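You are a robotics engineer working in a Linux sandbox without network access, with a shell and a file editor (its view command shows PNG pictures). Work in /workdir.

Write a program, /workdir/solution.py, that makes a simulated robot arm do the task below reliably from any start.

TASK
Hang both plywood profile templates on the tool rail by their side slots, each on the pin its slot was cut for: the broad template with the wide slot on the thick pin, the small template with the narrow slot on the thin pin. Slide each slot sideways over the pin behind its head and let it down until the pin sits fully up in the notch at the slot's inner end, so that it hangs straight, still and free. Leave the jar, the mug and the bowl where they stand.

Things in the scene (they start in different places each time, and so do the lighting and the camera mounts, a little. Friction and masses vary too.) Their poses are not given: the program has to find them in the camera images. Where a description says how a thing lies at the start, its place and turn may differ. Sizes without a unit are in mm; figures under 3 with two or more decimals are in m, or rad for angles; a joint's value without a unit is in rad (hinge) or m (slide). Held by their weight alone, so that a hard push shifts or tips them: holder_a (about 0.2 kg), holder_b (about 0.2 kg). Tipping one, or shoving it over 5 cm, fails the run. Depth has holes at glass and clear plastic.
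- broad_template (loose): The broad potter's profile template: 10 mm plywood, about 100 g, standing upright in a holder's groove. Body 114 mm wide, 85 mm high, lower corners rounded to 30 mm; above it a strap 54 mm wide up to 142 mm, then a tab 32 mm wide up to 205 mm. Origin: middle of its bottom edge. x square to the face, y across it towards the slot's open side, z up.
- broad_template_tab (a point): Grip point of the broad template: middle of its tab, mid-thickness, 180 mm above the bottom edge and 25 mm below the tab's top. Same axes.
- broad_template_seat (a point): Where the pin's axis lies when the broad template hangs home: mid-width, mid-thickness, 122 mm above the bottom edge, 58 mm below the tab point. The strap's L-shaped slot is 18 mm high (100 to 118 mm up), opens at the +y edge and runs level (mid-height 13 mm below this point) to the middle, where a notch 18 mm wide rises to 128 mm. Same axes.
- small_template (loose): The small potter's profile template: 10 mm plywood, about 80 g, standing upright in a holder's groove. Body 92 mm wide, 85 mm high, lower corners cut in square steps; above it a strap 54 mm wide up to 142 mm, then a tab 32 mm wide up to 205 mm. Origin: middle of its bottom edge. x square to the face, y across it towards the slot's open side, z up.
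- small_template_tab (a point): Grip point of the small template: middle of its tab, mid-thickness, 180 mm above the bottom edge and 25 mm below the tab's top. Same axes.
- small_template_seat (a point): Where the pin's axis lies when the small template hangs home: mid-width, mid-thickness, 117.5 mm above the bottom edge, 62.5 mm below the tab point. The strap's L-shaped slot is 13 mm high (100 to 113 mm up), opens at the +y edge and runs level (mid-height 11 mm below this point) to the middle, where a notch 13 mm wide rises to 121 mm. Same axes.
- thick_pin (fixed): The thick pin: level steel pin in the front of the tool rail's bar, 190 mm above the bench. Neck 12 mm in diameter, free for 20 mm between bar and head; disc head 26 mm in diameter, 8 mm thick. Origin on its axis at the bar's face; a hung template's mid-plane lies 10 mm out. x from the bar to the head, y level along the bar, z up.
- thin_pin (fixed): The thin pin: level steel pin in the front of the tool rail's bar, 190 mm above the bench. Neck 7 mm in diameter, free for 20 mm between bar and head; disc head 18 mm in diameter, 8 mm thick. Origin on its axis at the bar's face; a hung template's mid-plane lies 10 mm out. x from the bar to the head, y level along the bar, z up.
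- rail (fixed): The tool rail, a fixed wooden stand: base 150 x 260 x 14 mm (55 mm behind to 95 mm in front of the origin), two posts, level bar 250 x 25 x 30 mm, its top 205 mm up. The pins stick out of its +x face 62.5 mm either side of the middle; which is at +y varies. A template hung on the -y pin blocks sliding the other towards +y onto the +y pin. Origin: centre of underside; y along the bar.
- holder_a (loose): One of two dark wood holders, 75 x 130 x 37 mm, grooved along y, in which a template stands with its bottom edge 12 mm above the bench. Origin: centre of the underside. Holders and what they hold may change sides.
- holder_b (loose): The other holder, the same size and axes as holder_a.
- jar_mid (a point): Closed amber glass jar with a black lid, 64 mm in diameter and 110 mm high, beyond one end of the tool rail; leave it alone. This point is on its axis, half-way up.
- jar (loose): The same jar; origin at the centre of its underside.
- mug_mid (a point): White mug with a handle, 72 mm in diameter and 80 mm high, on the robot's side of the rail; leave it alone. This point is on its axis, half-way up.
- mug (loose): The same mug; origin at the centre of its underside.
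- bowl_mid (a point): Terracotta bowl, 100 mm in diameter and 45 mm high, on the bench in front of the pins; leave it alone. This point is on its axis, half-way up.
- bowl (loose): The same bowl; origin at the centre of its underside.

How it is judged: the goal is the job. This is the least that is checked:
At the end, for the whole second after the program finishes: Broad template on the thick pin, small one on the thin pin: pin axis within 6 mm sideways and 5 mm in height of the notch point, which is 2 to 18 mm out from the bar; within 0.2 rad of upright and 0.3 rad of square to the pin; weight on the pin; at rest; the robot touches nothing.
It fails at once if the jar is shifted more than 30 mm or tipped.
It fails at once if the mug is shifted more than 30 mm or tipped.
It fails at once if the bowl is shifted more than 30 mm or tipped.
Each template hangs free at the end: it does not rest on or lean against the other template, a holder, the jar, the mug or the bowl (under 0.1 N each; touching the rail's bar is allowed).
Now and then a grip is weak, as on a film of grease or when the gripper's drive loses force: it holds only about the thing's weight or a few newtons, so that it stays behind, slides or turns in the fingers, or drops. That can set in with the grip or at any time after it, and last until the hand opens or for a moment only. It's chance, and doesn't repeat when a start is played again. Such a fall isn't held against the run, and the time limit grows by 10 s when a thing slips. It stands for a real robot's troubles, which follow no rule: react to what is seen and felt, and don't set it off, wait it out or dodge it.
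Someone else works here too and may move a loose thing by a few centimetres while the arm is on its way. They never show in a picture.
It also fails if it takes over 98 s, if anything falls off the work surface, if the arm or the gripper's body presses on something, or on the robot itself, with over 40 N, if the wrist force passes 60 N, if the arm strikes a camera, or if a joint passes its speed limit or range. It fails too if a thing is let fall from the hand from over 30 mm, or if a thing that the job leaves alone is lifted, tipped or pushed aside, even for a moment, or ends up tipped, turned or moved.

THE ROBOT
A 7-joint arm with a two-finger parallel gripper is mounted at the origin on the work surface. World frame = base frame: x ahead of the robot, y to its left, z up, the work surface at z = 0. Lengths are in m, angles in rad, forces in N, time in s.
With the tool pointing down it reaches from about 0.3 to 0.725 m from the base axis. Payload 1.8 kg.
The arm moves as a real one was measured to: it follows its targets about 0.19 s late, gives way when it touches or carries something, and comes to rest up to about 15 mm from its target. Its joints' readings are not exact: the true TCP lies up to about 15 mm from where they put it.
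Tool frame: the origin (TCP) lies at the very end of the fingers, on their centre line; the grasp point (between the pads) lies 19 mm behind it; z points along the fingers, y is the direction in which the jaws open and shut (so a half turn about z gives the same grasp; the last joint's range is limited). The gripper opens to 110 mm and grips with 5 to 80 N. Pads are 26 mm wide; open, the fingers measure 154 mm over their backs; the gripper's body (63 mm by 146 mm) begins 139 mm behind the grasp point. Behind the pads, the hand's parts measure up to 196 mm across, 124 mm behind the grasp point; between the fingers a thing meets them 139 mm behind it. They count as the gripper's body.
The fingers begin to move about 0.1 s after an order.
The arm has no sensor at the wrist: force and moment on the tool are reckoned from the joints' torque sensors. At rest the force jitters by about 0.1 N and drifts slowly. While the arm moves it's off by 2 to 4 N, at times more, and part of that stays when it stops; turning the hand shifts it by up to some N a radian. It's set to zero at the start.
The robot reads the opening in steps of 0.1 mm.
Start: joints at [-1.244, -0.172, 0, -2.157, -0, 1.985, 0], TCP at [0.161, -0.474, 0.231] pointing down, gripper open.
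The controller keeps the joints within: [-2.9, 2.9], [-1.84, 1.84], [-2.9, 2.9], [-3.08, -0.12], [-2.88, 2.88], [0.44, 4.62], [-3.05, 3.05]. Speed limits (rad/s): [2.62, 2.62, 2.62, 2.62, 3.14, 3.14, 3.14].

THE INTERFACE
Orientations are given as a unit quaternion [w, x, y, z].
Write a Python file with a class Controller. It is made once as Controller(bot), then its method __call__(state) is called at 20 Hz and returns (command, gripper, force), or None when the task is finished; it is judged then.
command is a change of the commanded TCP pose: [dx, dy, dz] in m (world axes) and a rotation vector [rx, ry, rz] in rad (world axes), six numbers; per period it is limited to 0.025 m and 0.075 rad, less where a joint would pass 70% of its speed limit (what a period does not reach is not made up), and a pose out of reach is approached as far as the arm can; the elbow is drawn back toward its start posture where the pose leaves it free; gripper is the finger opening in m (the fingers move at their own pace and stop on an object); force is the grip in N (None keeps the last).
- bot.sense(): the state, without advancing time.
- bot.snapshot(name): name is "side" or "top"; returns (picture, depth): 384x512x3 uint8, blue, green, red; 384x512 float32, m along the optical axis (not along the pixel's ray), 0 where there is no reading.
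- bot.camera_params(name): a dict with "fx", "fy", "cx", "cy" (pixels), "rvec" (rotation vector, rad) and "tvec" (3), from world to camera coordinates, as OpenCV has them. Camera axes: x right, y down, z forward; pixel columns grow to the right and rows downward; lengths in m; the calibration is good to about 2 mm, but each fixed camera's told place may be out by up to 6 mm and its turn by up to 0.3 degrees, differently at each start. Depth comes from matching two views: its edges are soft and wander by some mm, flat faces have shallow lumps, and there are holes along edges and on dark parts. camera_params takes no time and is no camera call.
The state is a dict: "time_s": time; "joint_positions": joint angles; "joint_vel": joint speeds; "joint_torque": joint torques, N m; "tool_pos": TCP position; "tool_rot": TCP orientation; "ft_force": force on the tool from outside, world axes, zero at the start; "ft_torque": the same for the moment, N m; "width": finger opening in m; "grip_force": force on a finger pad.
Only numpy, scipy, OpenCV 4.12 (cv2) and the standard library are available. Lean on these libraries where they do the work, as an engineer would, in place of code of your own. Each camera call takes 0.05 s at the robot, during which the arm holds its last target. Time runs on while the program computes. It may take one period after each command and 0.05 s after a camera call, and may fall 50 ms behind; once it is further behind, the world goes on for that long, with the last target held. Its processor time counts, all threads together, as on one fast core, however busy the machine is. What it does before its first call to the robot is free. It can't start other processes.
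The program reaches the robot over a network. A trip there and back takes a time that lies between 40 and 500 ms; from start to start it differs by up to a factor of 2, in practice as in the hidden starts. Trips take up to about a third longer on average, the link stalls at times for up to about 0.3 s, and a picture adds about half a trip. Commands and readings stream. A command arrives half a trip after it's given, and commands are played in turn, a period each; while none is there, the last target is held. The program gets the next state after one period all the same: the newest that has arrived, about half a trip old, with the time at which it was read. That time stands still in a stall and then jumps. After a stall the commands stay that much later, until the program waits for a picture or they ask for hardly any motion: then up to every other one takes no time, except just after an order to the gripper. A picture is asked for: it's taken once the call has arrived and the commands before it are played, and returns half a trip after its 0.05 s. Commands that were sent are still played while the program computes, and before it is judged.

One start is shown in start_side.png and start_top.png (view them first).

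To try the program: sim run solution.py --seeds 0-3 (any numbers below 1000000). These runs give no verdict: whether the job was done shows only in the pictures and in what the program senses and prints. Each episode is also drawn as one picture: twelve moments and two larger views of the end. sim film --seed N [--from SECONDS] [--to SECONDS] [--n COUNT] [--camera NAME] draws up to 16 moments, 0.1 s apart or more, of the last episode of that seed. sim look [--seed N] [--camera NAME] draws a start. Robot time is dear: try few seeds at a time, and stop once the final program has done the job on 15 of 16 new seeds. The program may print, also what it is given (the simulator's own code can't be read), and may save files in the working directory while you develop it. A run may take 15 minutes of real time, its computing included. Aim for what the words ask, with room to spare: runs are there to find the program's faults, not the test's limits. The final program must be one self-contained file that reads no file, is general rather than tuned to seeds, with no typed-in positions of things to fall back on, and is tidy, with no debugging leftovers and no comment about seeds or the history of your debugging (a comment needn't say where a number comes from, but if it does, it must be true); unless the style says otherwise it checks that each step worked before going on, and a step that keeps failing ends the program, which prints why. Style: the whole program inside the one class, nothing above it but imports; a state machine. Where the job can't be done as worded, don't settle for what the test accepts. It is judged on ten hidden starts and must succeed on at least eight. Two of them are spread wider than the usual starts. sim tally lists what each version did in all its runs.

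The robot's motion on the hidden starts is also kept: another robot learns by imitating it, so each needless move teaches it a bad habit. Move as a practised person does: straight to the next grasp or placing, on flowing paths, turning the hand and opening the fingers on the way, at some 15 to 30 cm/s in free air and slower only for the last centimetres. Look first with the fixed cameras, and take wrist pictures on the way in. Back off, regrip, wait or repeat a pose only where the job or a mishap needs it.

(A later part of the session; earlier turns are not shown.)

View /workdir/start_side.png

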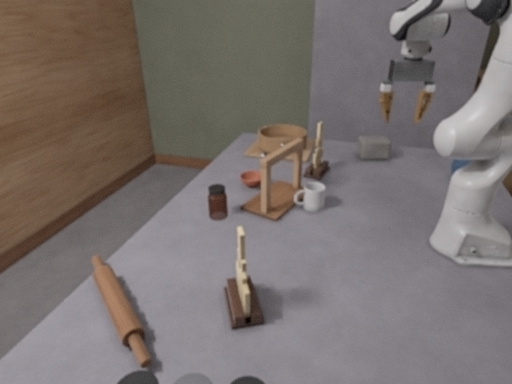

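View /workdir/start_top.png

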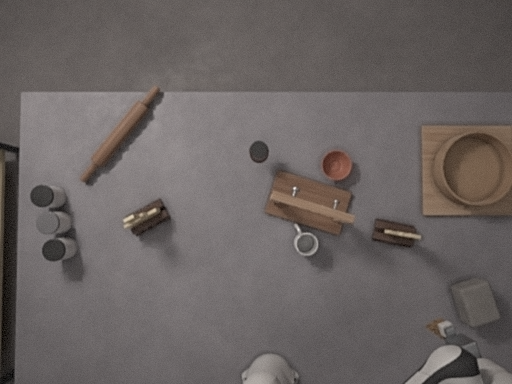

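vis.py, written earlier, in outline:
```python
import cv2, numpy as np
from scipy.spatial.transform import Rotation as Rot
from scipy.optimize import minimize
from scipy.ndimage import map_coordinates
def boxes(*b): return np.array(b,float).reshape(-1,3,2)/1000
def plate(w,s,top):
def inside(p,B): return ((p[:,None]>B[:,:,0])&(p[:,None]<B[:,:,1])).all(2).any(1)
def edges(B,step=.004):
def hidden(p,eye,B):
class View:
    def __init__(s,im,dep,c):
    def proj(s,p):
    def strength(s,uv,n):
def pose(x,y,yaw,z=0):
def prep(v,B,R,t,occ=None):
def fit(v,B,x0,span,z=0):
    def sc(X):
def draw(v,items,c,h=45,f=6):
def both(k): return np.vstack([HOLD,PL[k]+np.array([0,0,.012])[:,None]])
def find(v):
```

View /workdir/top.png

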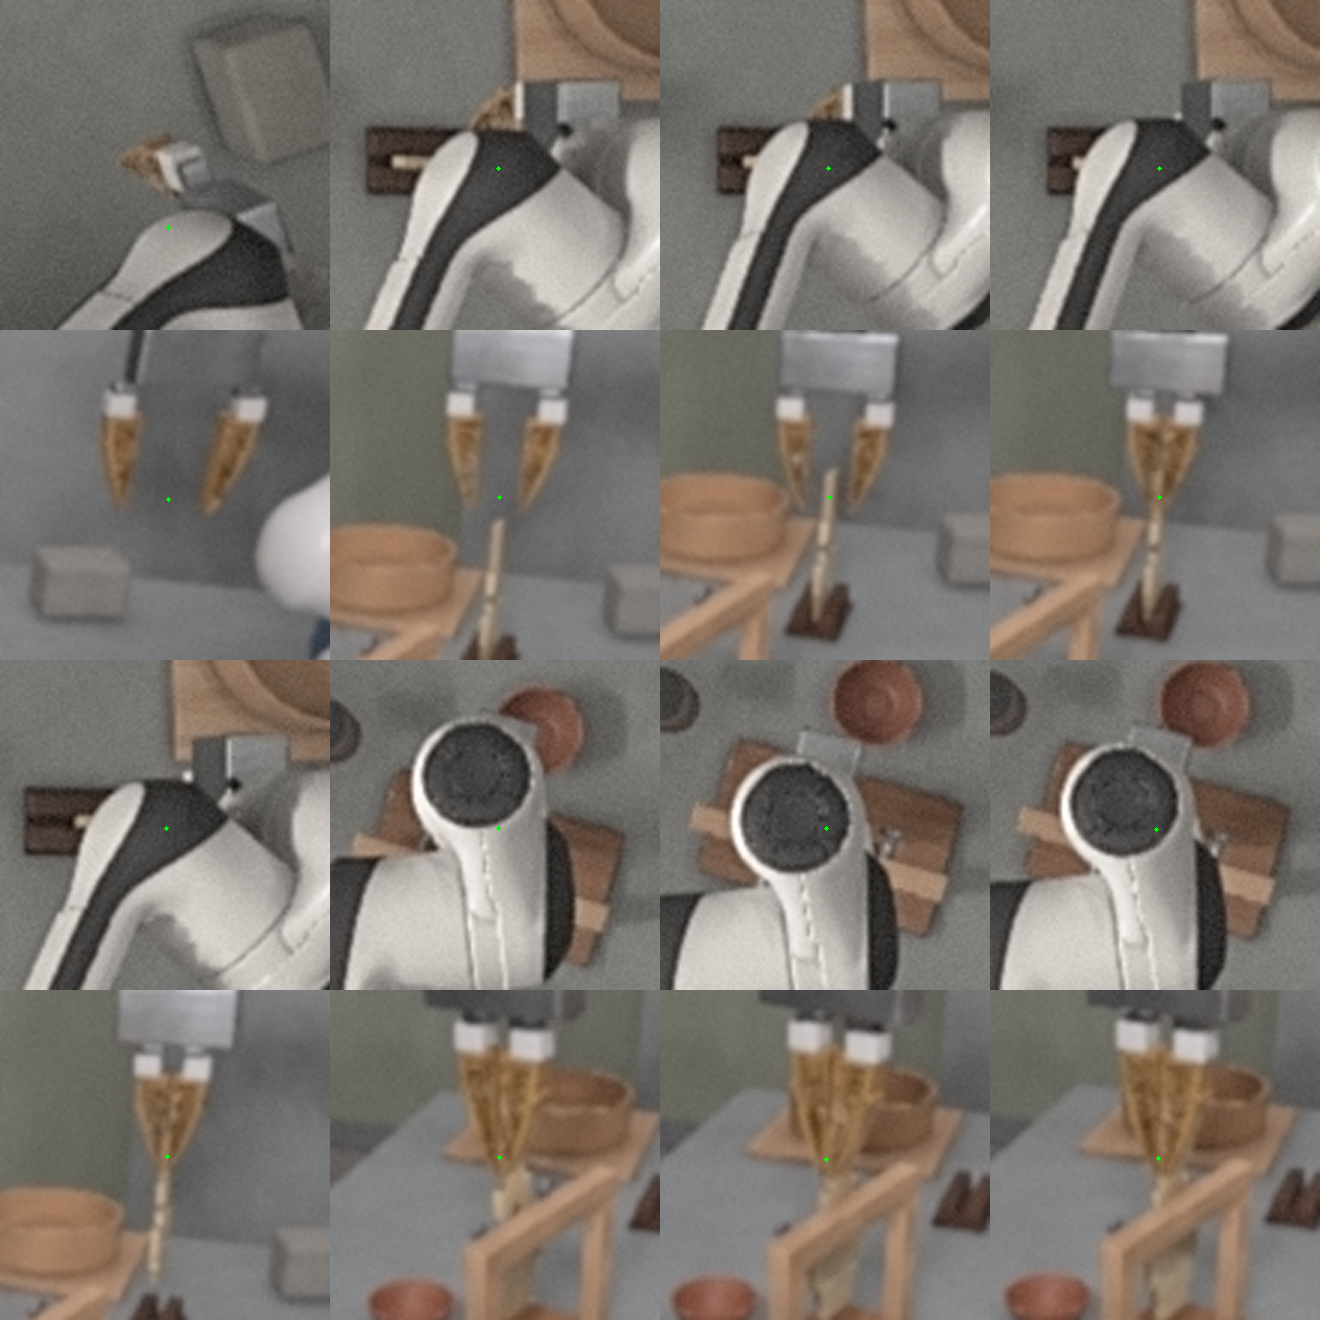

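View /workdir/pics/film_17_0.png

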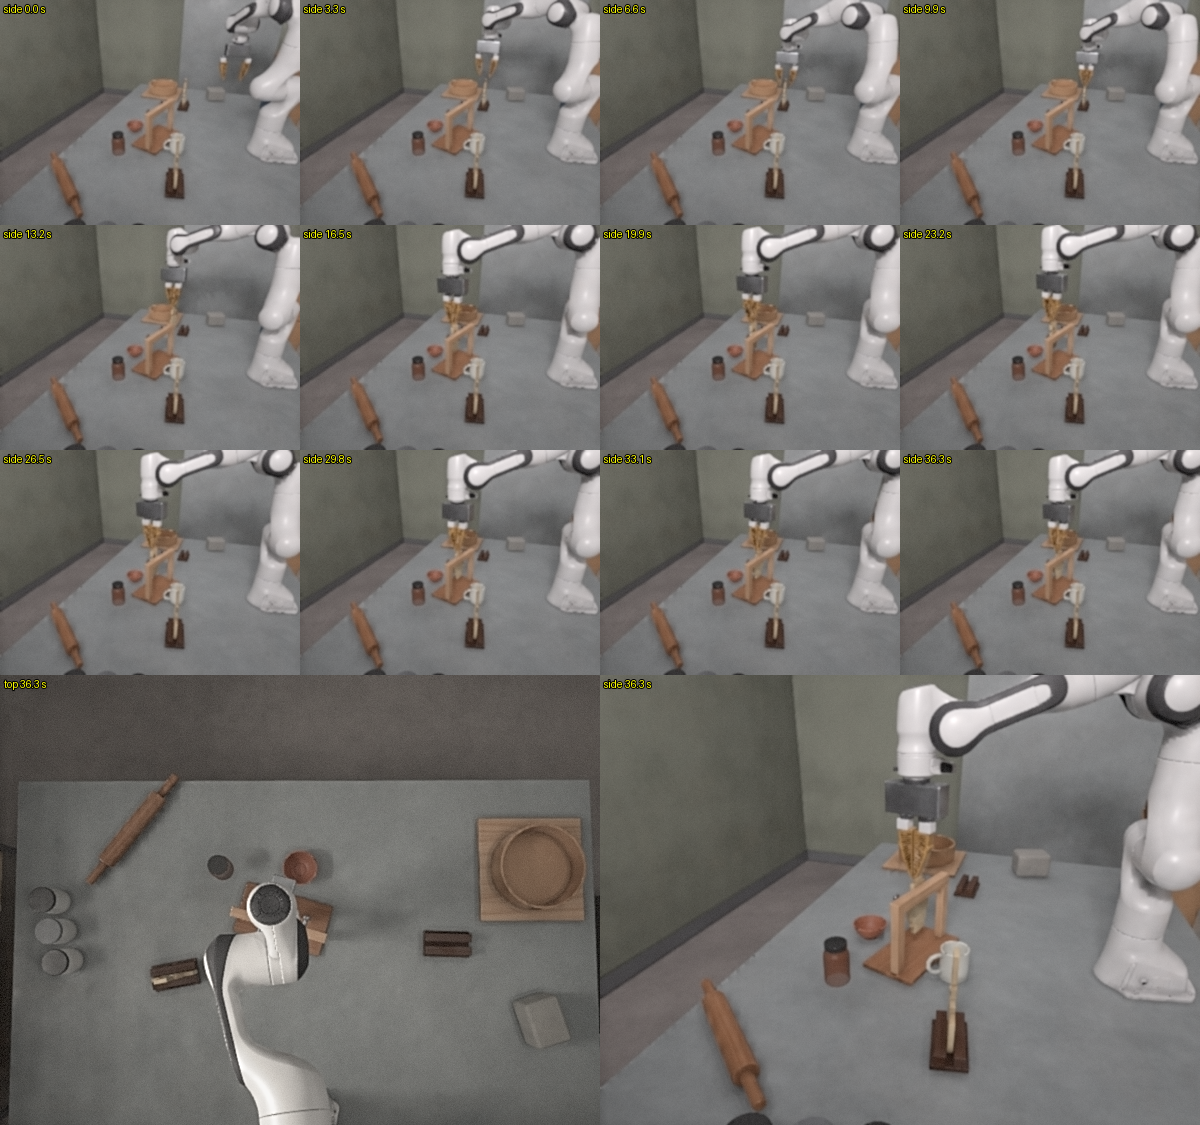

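```bash
cd /workdir; cp exp.pkl exp0.pkl; cat > an2.py <<'E'
import pickle,numpy as np,cv2
from scipy.spatial.transform import Rotation as Rot
from vis import *
np.set_printoptions(precision=3,suppress=True,linewidth=200)
log,pics=pickle.load(open('exp0.pkl','rb'))
R,t=pose(*pics[-1][1][0])
def fk(q):
    a=[0,0,0,.0825,-.0825,0,.088];d=[.333,0,.316,0,.384,0,0];al=np.array([0,-1,1,1,-1,1,1])*np.pi/2
    T=np.eye(4)
    for i in range(7):
        c,s,ca,sa=np.cos(q[i]),np.sin(q[i]),np.cos(al[i]),np.sin(al[i])
        T=T@np.array([[c,-s,0,a[i]],[s*ca,c*ca,-sa,-sa*d[i]],[s*sa,c*sa,ca,ca*d[i]],[0,0,0,1]])
    return T
for i in(0,100,400):
    T=fk(log[i]['joint_positions']);print((log[i]['tool_pos']-T[:3,3])@T[:3,:3],log[i]['joint_positions'])
F=np.array([l['ft_force'] for l in log])@R;M=np.array([l['ft_torque'] for l in log])@R
for a,b in((5,110),(170,515),(275,515)):
  A=np.c_[F[a:b],np.ones(b-a)];c=np.linalg.lstsq(A,M[a:b],rcond=None)[0];print(c.T,(M[a:b]-A@c).std(0),F[a:b].std(0))
r=np.c_[M[:,0]-.167*F[:,1],M[:,1]+.167*F[:,0]]
for i in list(range(0,470,10))+list(range(470,610,3)):print(i,log[i]['tag'],r[i],F[i].round(1))
print([ (round(l['time_s'],2),l['grip_force'],l['width']) for l in log[118:146]])
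im=[]
for k in(0,1,3,4,5):
    tag,o,st=pics[k];v=View(*o['side']);im.append(draw(v,[],st['tool_pos']+[0,0,.04],50,8))
cv2.imwrite('top.png',np.vstack([np.hstack(im[:2]),np.hstack(im[3:])]))
E
python3 an2.py
```

View /workdir/top.png

```text
[ 0.    -0.     0.348] [-1.244 -0.172  0.    -2.156 -0.     1.985  0.   ]
[-0.    -0.     0.348] [-0.796  0.237  0.082 -1.792 -0.014  2.012  0.896]
[-0.     0.     0.348] [ 0.066  0.067  0.03  -1.822 -0.014  1.891  1.957]
[[-0.01   0.163  0.008 -0.019]
 [-0.174 -0.004 -0.05  -0.038]
 [-0.013  0.048  0.001  0.001]] [0.026 0.035 0.011] [1.42  0.868 0.887]
[[ 0.009  0.171 -0.003  0.037]
 [-0.185  0.007 -0.046 -0.163]
 [ 0.01   0.037  0.001  0.004]] [0.032 0.049 0.015] [1.071 1.183 1.034]
[[ 0.001  0.171 -0.007  0.055]
 [-0.171  0.006 -0.045 -0.185]
 [ 0.012  0.04   0.     0.002]] [0.019 0.03  0.006] [0.919 1.153 1.041]
0  [-0.001 -0.002] [0. 0. 0.]
10 hover [-0.041 -0.004] [-2.4  0.1 -1. ]
20 hover [ 0.06  -0.003] [-1.3  0.5 -0.8]
30 hover [-0.024  0.08 ] [-1.8 -0.1 -2.2]
40 hover [-0.047  0.044] [ 0.5 -1.  -0.9]
50 hover [-0.054  0.004] [-0.7 -1.2 -0.5]
60 hover [-0.038  0.046] [-0.5 -0.2 -1.5]
70 hover [-0.059  0.109] [ 0.3  0.9 -2.8]
80 down [-0.035 -0.039] [0.1 0.8 0.2]
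90 down [-0.04 -0.03] [ 1.1  1.4 -1.3]
100 down [-0.057 -0.061] [ 2.   0.8 -0.8]
110 down [-0.03  -0.063] [ 0.   1.3 -1.1]
120 close [ 0.062 -0.104] [ 1.6  1.4 -0.7]
130 close [ 0.115 -0.144] [1.2 1.  2.2]
140 close [ 0.025 -0.096] [1.  0.9 0.3]
150 lift [ 0.077 -0.174] [ 1.2 -0.2  0.9]
160 lift [-0.01   0.008] [-0.6 -0.8 -2.8]
170 lift [ 0.019 -0.065] [ 0.1  0.2 -0.5]
180 lift [-0.003  0.068] [-0.2 -0.2 -3.8]
190 carry [0.019 0.014] [-0.3  1.  -2.8]
200 carry [ 0.02  -0.104] [ 1.4 -1.5 -1.4]
210 carry [ 0.001 -0.133] [ 0.2 -1.3 -1.6]
220 pre [ 0.037 -0.127] [ 1.7 -0.3 -2.4]
230 pre [ 0.039 -0.185] [ 2.6 -1.7 -1.4]
240 pre [ 0.064 -0.099] [ 2.  -1.2 -3.2]
250 pre [ 0.031 -0.123] [ 2.8 -1.  -2.2]
260 pre [ 0.091 -0.095] [ 3.4  0.9 -3.2]
270 pre [ 0.07  -0.138] [ 0.9  0.7 -1.8]
280 zup [ 0.06  -0.113] [ 1.1 -0.2 -2.5]
290 zup [ 0.059 -0.039] [ 0.4 -1.3 -3.8]
300 zup [ 0.074 -0.074] [ 3.5 -2.1 -2.8]
310 zup [ 0.055 -0.086] [ 2.4 -0.2 -1.8]
320 zup [0.075 0.01 ] [ 1.9 -1.1 -4. ]
330 zup [ 0.063 -0.07 ] [ 2.3 -0.5 -2.2]
340 zup [ 0.064 -0.071] [ 2.3  0.1 -1.8]
350 zup [ 0.048 -0.072] [ 2.5 -0.6 -1.7]
360 zup [ 0.082 -0.05 ] [-0.3  0.6 -2.8]
370 zup [ 0.099 -0.036] [ 2.6  2.1 -3.4]
380 zdown [ 0.074 -0.059] [ 1.1  0.4 -2.3]
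390 zdown [ 0.093 -0.078] [ 1.3  1.  -2.3]
400 zdown [ 0.06  -0.078] [ 2.2  0.2 -1.9]
410 zdown [ 0.072 -0.097] [ 2.3 -0.9 -2. ]
420 zdown [ 0.097 -0.052] [ 3.2 -1.4 -3.4]
430 zdown [ 0.082 -0.151] [ 0.6  0.7 -1.3]
440 zdown [ 0.082 -0.094] [ 1.8  0.3 -1.9]
450 zdown [ 0.05  -0.172] [ 1.7 -0.8 -0.3]
460 zdown [ 0.089 -0.161] [ 2.5 -1.  -1.3]
470 zdown [ 0.06  -0.171] [ 2.6 -2.4 -0.8]
473 touch [ 0.079 -0.122] [ 1.7 -2.3 -2.3]
476 touch [ 0.079 -0.122] [ 1.7 -2.3 -2.3]
479 touch [ 0.096 -0.121] [ 2.7  0.  -2.7]
482 touch [ 0.125 -0.128] [ 3.   0.4 -2.1]
485 touch [ 0.1   -0.164] [ 1.6  0.1 -1. ]
488 touch [ 0.101 -0.169] [ 2.1 -0.4 -2. ]
491 touch [ 0.113 -0.16 ] [ 1.4  0.3 -1.9]
494 touch [ 0.082 -0.175] [ 1.5 -0.4 -1.8]
497 touch [ 0.111 -0.118] [ 2.4  0.2 -2.7]
500 touch [ 0.112 -0.158] [ 2.1 -0.3 -2. ]
503 touch [ 0.117 -0.106] [ 3.3  0.4 -3.2]
506 touch [ 0.106 -0.161] [ 3.6  0.9 -2.5]
509 touch [ 0.093 -0.205] [ 2.5  1.9 -0.9]
512 touch [ 0.075 -0.192] [ 1.8 -0.5 -1.3]
515 touch [ 0.144 -0.138] [ 3.1 -0.4 -2.4]
518 touch [ 0.099 -0.117] [ 1.7 -1.6 -2.7]
521 touch [ 0.075 -0.44 ] [ 4.1 -0.4 -2.7]
524 touch [ 0.021 -0.62 ] [ 4.2 -1.1 -3.1]
527 touch [ 0.018 -0.721] [ 5.7 -1.1 -4.5]
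530 touch [-0.046 -0.931] [ 5.7  1.1 -4. ]
533 touch [-0.105 -1.158] [ 5.9 -0.1 -2.7]
536 touch [-0.113 -1.33 ] [ 8.3 -1.7 -3.3]
539 touch [-0.111 -1.415] [ 8.8 -0.4 -2.7]
542 hold [-0.167 -1.645] [11.5 -0.8 -4.5]
545 hold [-0.226 -1.842] [12.4 -2.  -4.4]
548 hold [-0.303 -2.098] [12.7 -1.4 -2.8]
551 hold [-0.269 -2.176] [13.  -1.4 -2.8]
554 hold [-0.276 -2.151] [12.9 -2.3 -3.2]
557 hold [-0.312 -2.16 ] [12.7 -2.3 -2.9]
560 hold [-0.301 -2.157] [12.9 -2.3 -2.9]
563 back [-0.305 -2.176] [12.8 -2.3 -3. ]
566 back [-0.314 -2.179] [12.9 -2.3 -2.9]
569 back [-0.247 -2.106] [12.6 -2.1 -2.8]
572 back [-0.199 -2.015] [12.  -1.  -2.4]
575 back [-0.123 -1.85 ] [11.5 -1.5 -2.3]
578 back [-0.031 -1.777] [10.7 -1.3 -1.1]
581 back [ 0.024 -1.704] [ 9.3 -1.1 -0.9]
584 back [ 0.137 -1.648] [ 8.6 -0.7 -1.2]
587 back [ 0.108 -1.277] [ 7.6  0.1 -0.9]
590 back [ 0.035 -0.789] [ 5.8 -0.2  0.1]
593 back [ 0.118 -0.591] [ 4.4 -0.  -0.1]
596 back [ 0.125 -0.348] [ 3.7  0.2 -1.9]
599 hold [ 0.095 -0.212] [ 2.2  1.2 -2.5]
602 hold [ 0.046 -0.171] [ 2.4 -2.1  0.3]
605 hold [ 0.086 -0.065] [ 1.7 -0.5 -2.3]
608 hold [ 0.062 -0.076] [ 1.6 -0.3 -1.7]
[(7.75, 0.0, 0.024480000000000002), (7.79, 0.4053312074393034, 0.010512), (7.84, 49.99840358728761, 0.007776), (7.9, 49.997906683893234, 0.007776), (7.95, 49.997991573090985, 0.007776), (8.0, 49.99808503442182, 0.007776), (8.05, 49.99797050444613, 0.007776), (8.1, 49.99805560106324, 0.007776), (8.14, 49.99792936228914, 0.007776), (8.2, 49.99810196466569, 0.007776), (8.24, 49.99796635360326, 0.007776), (8.29, 49.99803735940077, 0.007776), (8.34, 49.99797639431563, 0.007776), (8.39, 49.99795171293954, 0.007776), (8.44, 49.997861981883034, 0.007776), (8.5, 12.219493836164474, 0.009216), (8.54, 7.981837838888168, 0.009504), (8.59, 7.327419966459274, 0.009504), (8.64, 7.238987982273102, 0.009504), (8.7, 7.225813642144203, 0.009504), (8.74, 7.224495559930801, 0.009504), (8.79, 7.224314287304878, 0.009504), (8.84, 7.224256172776222, 0.009504), (8.89, 7.2242483496665955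, 0.009504), (8.94, 7.224256843328476, 0.009504), (9.0, 7.224249467253685, 0.009504), (9.53, 49.99992663922967, 0.007488), (9.59, 49.999902650724835, 0.007488)]
```

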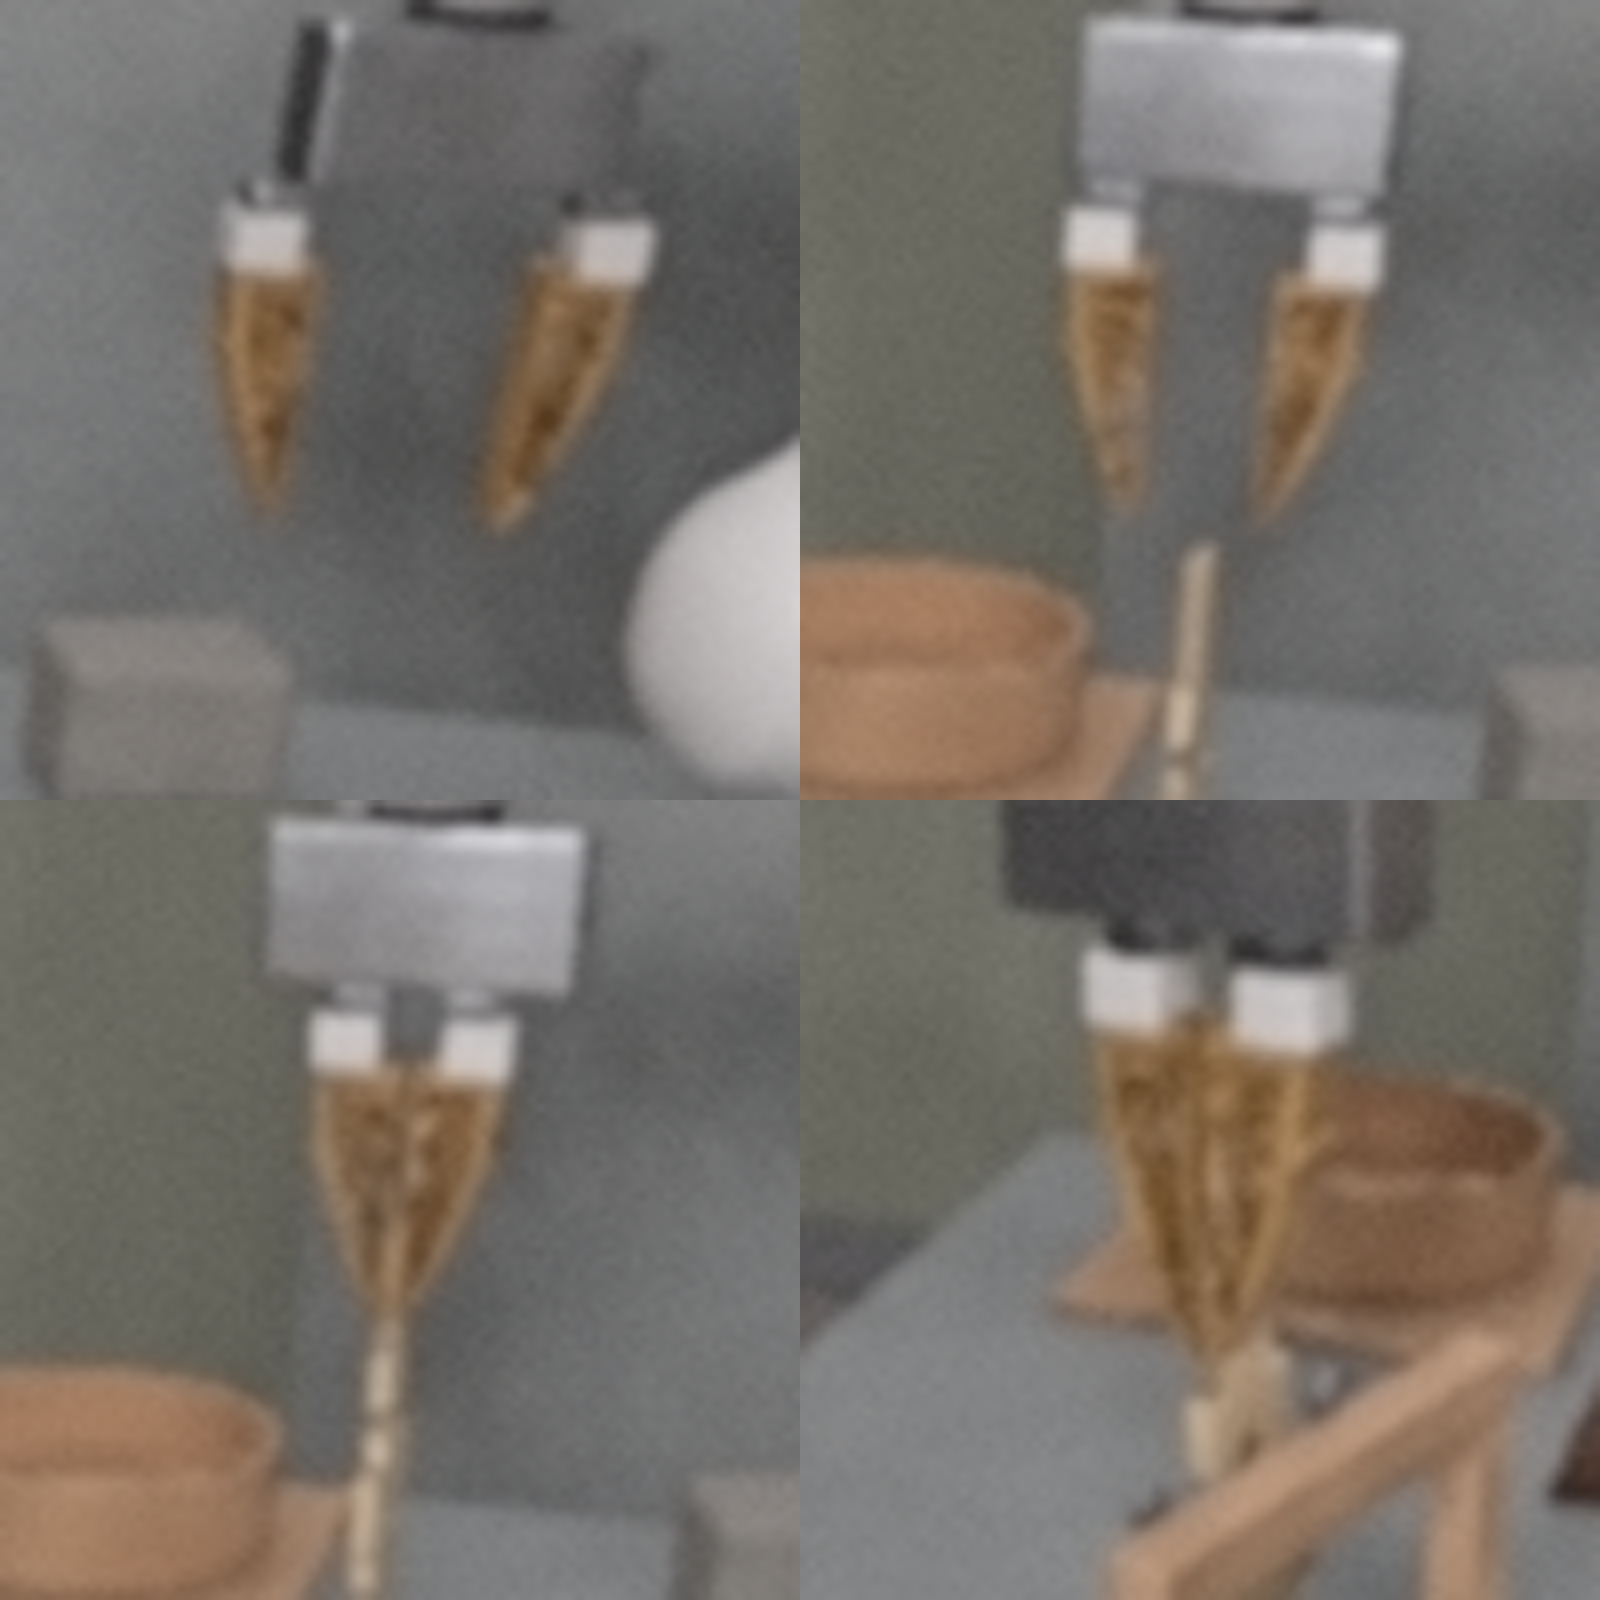

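```bash
cd /workdir; cat > dims.py <<'E'
import pickle,numpy as np,cv2,sys
from vis import *
np.set_printoptions(precision=1,suppress=True,linewidth=200)
def hand(p,w):
    w=w*500;mi,mo,mx,z0,z1,bz0,bz1,bx,by=p
    return boxes([-bx,bx,-by,by,-bz1,-bz0],[-mx,mx,w+mi,w+mo,-z1,-z0],[-mx,mx,-w-mo,-w-mi,-z1,-z0])
def sc(v,P,n,w,R,T): return v.strength(v.proj((P@R.T)[None]+T[:,None]),n)@w
log,pics=pickle.load(open('exp0.pkl','rb'))
obs=[]
for tag,o,st in pics[:-1]: obs.append(([View(*o[n]) for n in('top','side')],st))
for s in range(2,12):
    d=pickle.load(open(f'data/s{s}.pkl','rb'));obs.append(([View(*d[n][0],d[n+'_cam']) for n in('top','side')],d['st']))
g=np.stack(np.meshgrid(*[np.linspace(-1,1,9)]*3),-1).reshape(-1,3)
def ol(v,B,R,t):
    P,n,w=prep(v,B,R,t);W=P@R.T+t;uv=v.proj(W);d=map_coordinates(v.dep,uv.T[::-1],order=0)
    k=(d==0)|(d>(W-v.eye)@v.R[2]-.05)
    if v.eye[2]>1: k&=map_coordinates(cv2.erode(np.where(v.dep>0,v.dep,9),np.ones((5,5))),uv.T[::-1],order=0)>(W-v.eye)@v.R[2]-.09
    return P[k],n[k],w[k]
def fitall(p):
    out=[]
    for vs,st in obs:
        R=Rot.from_quat(np.roll(st['tool_rot'],-1)).as_matrix();t0=st['tool_pos'];B=hand(p,st['width']);t=t0.copy();span=.02
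        O=[ol(v,B,R,t) for v in vs]
        for _ in range(3):
            T=t+g*span;S=sum(sc(v,*o,R,T) for v,o in zip(vs,O) if len(o[0]));t=T[S.argmax()];span/=3.5
        out.append((R,t))
    return out
p=np.array([12,43,14,122,150,158,230,31.5,73.])
for it in range(2):
    F=fitall(p)
    for j in range(7):
        c=p[j]+np.arange(-5,5.1,1);S=[]
        for x in c:
            q=p.copy();q[j]=x;a=b=0
            for (vs,st),(R,t) in zip(obs,F):
                o=ol(vs[1],hand(q,st['width']),R,t);a+=sc(vs[1],*o,R,t[None])[0];b+=o[2].sum()
            S.append(a/b)
        p[j]=c[np.argmax(S)]
    print(p)
F=fitall(p);ims=[]
for (vs,st),(R,t) in zip(obs,F):
    print((t-st['tool_pos'])*1e3)
    ims.append(np.vstack([draw(v,[(hand(p,st['width']),R,t)],t+[0,0,.14],42,4) for v in vs]))
cv2.imwrite('top.png',np.vstack([np.hstack(ims[:6]),np.hstack(ims[6:12])]))
E
time python3 dims.py
cat > dims2.py <<'E'
import pickle,numpy as np,cv2
import vis
from vis import *
np.set_printoptions(precision=1,suppress=True,linewidth=200)
obs=[]
for s in range(16):
    d=pickle.load(open(f'data/s{s}.pkl','rb'));v=View(*d['top'][0],d['top_cam']);sv=View(*d['side'][0],d['side_cam'])
    rail,H=find(v);R,t=pose(*rail[0])
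    z=v.P[...,2];q=(v.P-t)@R;m=(v.dep>0)&(abs(z-.11)<.012)&(np.hypot(q[...,0],q[...,1])<.33)
    m=cv2.erode(m.astype(np.uint8),np.ones((7,7)))>0
    print('jar',np.median(q[m],0)*1e3,'holders',[((np.r_[h['broad'][0][:2],0]-t)@R*1e3)[:2] for h in H])
    def shift(B,R,t):
        P,n,w=prep(sv,B,R,t);g=np.stack(np.meshgrid(*[np.arange(-6,6.1,.33)]*2),-1).reshape(-1,2)
        return g[(sv.strength(sv.proj(P@R.T+t)[None]+g[:,None],n)@w).argmax()]
    h=max(H,key=lambda h:h['broad'][0][1]);hp=pose(*h['broad'][0])
    obs.append((v,sv,(R,t),shift(RAIL,R,t),hp,shift(both('broad'),*hp)))
def rail(p): return boxes([-55,95,-130,130,0,14],[-12.5,12.5,-125,125,175,205],[-p[0],p[1],-p[3],-p[2],14,175],[-p[0],p[1],p[2],p[3],14,175])
def hold(p): return boxes([-37.5,37.5,-65,65,0,p[3]],[-p[1],-p[0],-p[2],p[2],p[3],37],[p[0],p[1],-p[2],p[2],p[3],37])
for f,p,k in((rail,[12.5,12.5,95,125],2),(hold,[6,27,65,12],4)):
  for j in range(4):
    c=p[j]+np.arange(-5,6,1.);S=[]
    for x in c:
        q=list(p);q[j]=x;a=b=0
        for o in obs:
            R,t=o[k];P,n,w=prep(o[1],f(q),R,t);a+=(o[1].strength((o[1].proj(P@R.T+t)+o[k+1])[None],n)@w)[0];b+=w.sum()
        S.append(a/b)
    print(j,p[j],np.array(S)*100)
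E
time python3 dims2.py
```

View /workdir/top.png

```text
[ 12.   42.   11.  120.  147.  158.  231.   31.5  73. ]
[ 12.   42.    7.  120.  145.  163.  231.   31.5  73. ]
[  5.4  18.3 -10.6]
[  3.6  -1.4 -14.6]
[  4.   -3.1 -15.8]
[  3.   -1.4 -15.4]
[  5.   -3.7 -15.4]
[  4.2 -21.6 -21. ]
[ -0.6   0.6 -16.8]
[ -1.    0.2 -15.4]
[  6.1  13.  -11. ]
[ 1.4  8.2 -1. ]
[  7.1  17.6 -11. ]
[ 5.6  8.3 -9. ]
[-0.4  7.1 -6.4]
[ 4.6 23.3 -3.6]
[ 2.  16.1  0. ]
[ 12.1  18.6 -16. ]
[  0.9  18.2 -10.4]
[13.6 16.4 -3.6]
[0.002, 0.007, 0.125, 0.281] jar [124.1 192.7 111.5] holders [array([-130.4, -261. ]), array([ 45.2, 360.4])]
[0.003, 0.006, 0.029, 0.051] jar [107.9 205.6 110.1] holders [array([-222. ,  249.3]), array([  83.9, -475. ])]
[0.001, 0.008, 0.298] jar [134.3 192.6 110.9] holders [array([-207.2,  397.2]), array([  24.2, -310.3])]
[0.004, 0.009, 0.06, 0.126] jar [nan nan nan] holders [array([-10.6, 355.2]), array([ -61.4, -293.4])]
[0.004, 0.004, 0.049, 0.203] jar [115.6 192.8 110.2] holders [array([-135.9, -314.7]), array([-187.8,  323.1])]
[0.007, 0.017, 0.2, 0.297] jar [127.2 189.  110.2] holders [array([-155.7,  287.6]), array([ -32.5, -298.3])]
[0.002, 0.011, 0.047, 0.204] jar [118.4 182.3 110.1] holders [array([ -48.3, -287.9]), array([-73.5, 264.2])]
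[0.011, 0.013, 0.213, 0.233] jar [111.3 185.4 103.5] holders [array([ -11.5, -318. ]), array([-205.9,  298.7])]
[0.007, 0.013, 0.051, 0.062] jar [100.5 191.6 117.5] holders [array([-152.7, -477.4]), array([-86.6, 383.3])]
[0.001, 0.018, 0.033, 0.159] jar [135.6 198.1 113.8] holders [array([-202.1,  310.7]), array([-144.4, -306.1])]
[0.005, 0.009, 0.06, 0.214] jar [101.1 186.7 110. ] holders [array([  19.2, -284.1]), array([-151.8,  256.6])]
[0.004, 0.009, 0.192, 0.285] jar [115.7 186.5 107.9] holders [array([  30.2, -373.1]), array([-85.2, 246.8])]
[0.004, 0.007, 0.24, 0.297] jar [132.1 201.2 113.2] holders [array([   2.8, -320.4]), array([-123.8,  275.2])]
[0.004, 0.006, 0.051, 0.27] jar [136.6 186.4 105.7] holders [array([  -6.5, -293.5]), array([-97. , 423.3])]
[0.006, 0.02, 0.044, 0.304] jar [ 86.6 184.8 112.6] holders [array([-80. , 275.8]), array([-315.9, -400.1])]
[0.007, 0.013, 0.199, 0.269] jar [120.9 194.4 114.8] holders [array([-182.2,  340.1]), array([  69.8, -506.1])]
0 12.5 [45.1 45.8 46.4 46.8 46.9 47.  46.6 46.  45.4 44.8 44.1]
1 12.5 [47.2 47.3 47.4 47.4 47.3 47.  46.7 46.2 45.8 45.4 45. ]
2 95 [46.2 46.4 46.6 46.8 46.9 47.  47.2 47.2 47.3 47.3 47.3]
3 125 [46.9 47.  46.9 46.9 46.9 47.  46.3 46.1 45.9 45.6 45.3]
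0 6 [37.6 38.1 39.1 40.  40.5 41.1 41.2 40.9 40.3 39.2 38. ]
1 27 [37.5 38.  38.8 39.5 40.4 41.1 41.6 41.7 41.6 41.5 41.9]
2 65 [40.  40.  40.1 40.  40.  41.1 40.4 40.3 40.1 40.  39.8]
3 12 [40.9 41.  40.9 40.9 41.2 41.1 41.1 41.  40.8 40.7 40.6]

real	0m22.013s
user	0m21.418s
sys	0m1.788s
numpy/_core/fromnumeric.py:3860: RuntimeWarning: Mean of empty slice.
  return _methods._mean(a, axis=axis, dtype=dtype,
numpy/_core/_methods.py:136: RuntimeWarning: invalid value encountered in divide
  ret = um.true_divide(

real	0m20.251s
user	0m29.052s
sys	0m1.370s
```

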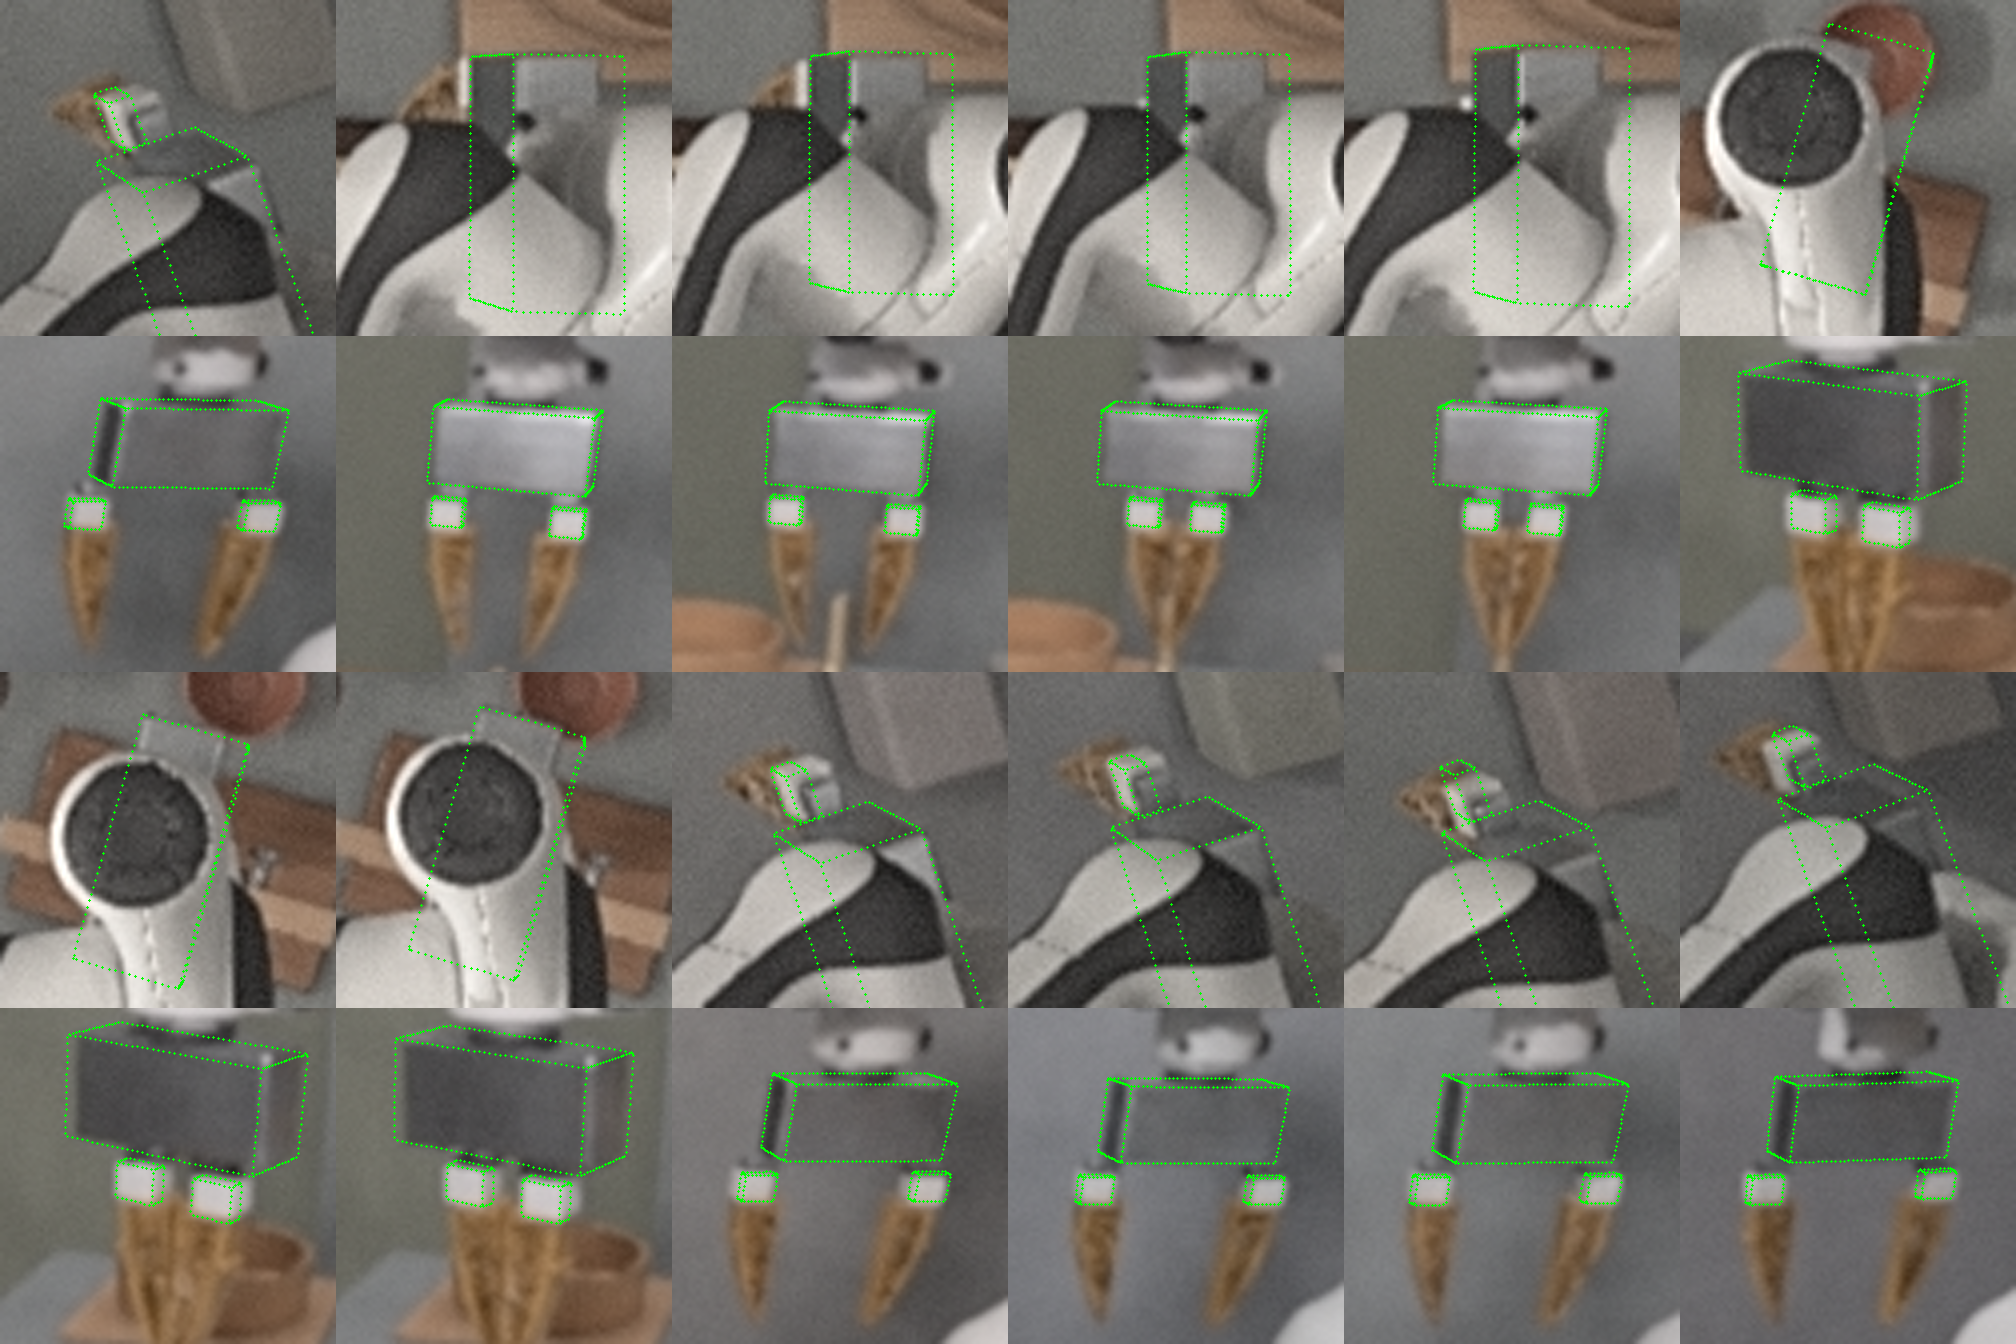

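```bash
cd /workdir; python3 - <<'E'
s=open('dims.py').read()
s=s.replace("p=np.array([12,43,14,122,150,158,230,31.5,73.])","p=np.array([12,43,14,120,146,158,230.5,25,73.])").replace("range(7):","(0,1,2,3,4,5,7,8):")
s=s.replace("o=ol(vs[1],hand(q,st['width']),R,t);a+=sc(vs[1],*o,R,t[None])[0];b+=o[2].sum()","for v in vs:\n                    o=ol(v,hand(q,st['width']),R,t);a+=sc(v,*o,R,t[None])[0];b+=o[2].sum()")
s=s.replace("p[j]=c[np.argmax(S)]","print(j,p[j],np.array(S)*100)").replace("range(2):","range(1):").replace("range(2,12)","range(2,16)")
open('dims.py','w').write(s)
E
python3 dims.py
```

View /workdir/top.png

```text
0 12.0 [42.3 42.6 42.6 42.8 42.9 43.  42.9 42.4 42.3 42.1 41.6]
1 43.0 [42.3 42.8 42.7 42.7 43.  43.  42.7 42.3 41.9 41.8 41.3]
2 14.0 [42.  42.5 42.9 43.2 43.2 43.  42.5 41.8 41.2 40.7 40.3]
3 120.0 [42.2 42.4 42.6 42.9 43.  43.  43.  43.  43.  42.7 42.5]
4 146.0 [41.5 42.  42.6 43.  43.1 43.  42.7 42.3 42.  41.9 41.6]
5 158.0 [42.1 42.2 42.2 42.4 42.7 43.  43.1 43.2 43.3 43.2 43.2]
Traceback (most recent call last):
  File "/workdir/dims.py", line 37, in <module>
    o=ol(v,hand(q,st['width']),R,t);a+=sc(v,*o,R,t[None])[0];b+=o[2].sum()
                                       ~~^^^^^^^^^^^^^^^^
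  File "/workdir/dims.py", line 7, in sc
    def sc(v,P,n,w,R,T): return v.strength(v.proj((P@R.T)[None]+T[:,None]),n)@w
                                ~~~~~~~~~~^^^^^^^^^^^^^^^^^^^^^^^^^^^^^^^^^^^
  File "/workdir/vis.py", line 50, in strength
    T=cv2.remap(s.T,uv.reshape(-1,sh[-1],2).astype(np.float32),None,cv2.INTER_CUBIC).reshape(*sh,3)
                    ~~~~~~~~~~^^^^^^^^^^^^^
ValueError: cannot reshape array of size 0 into shape (0,2)
```

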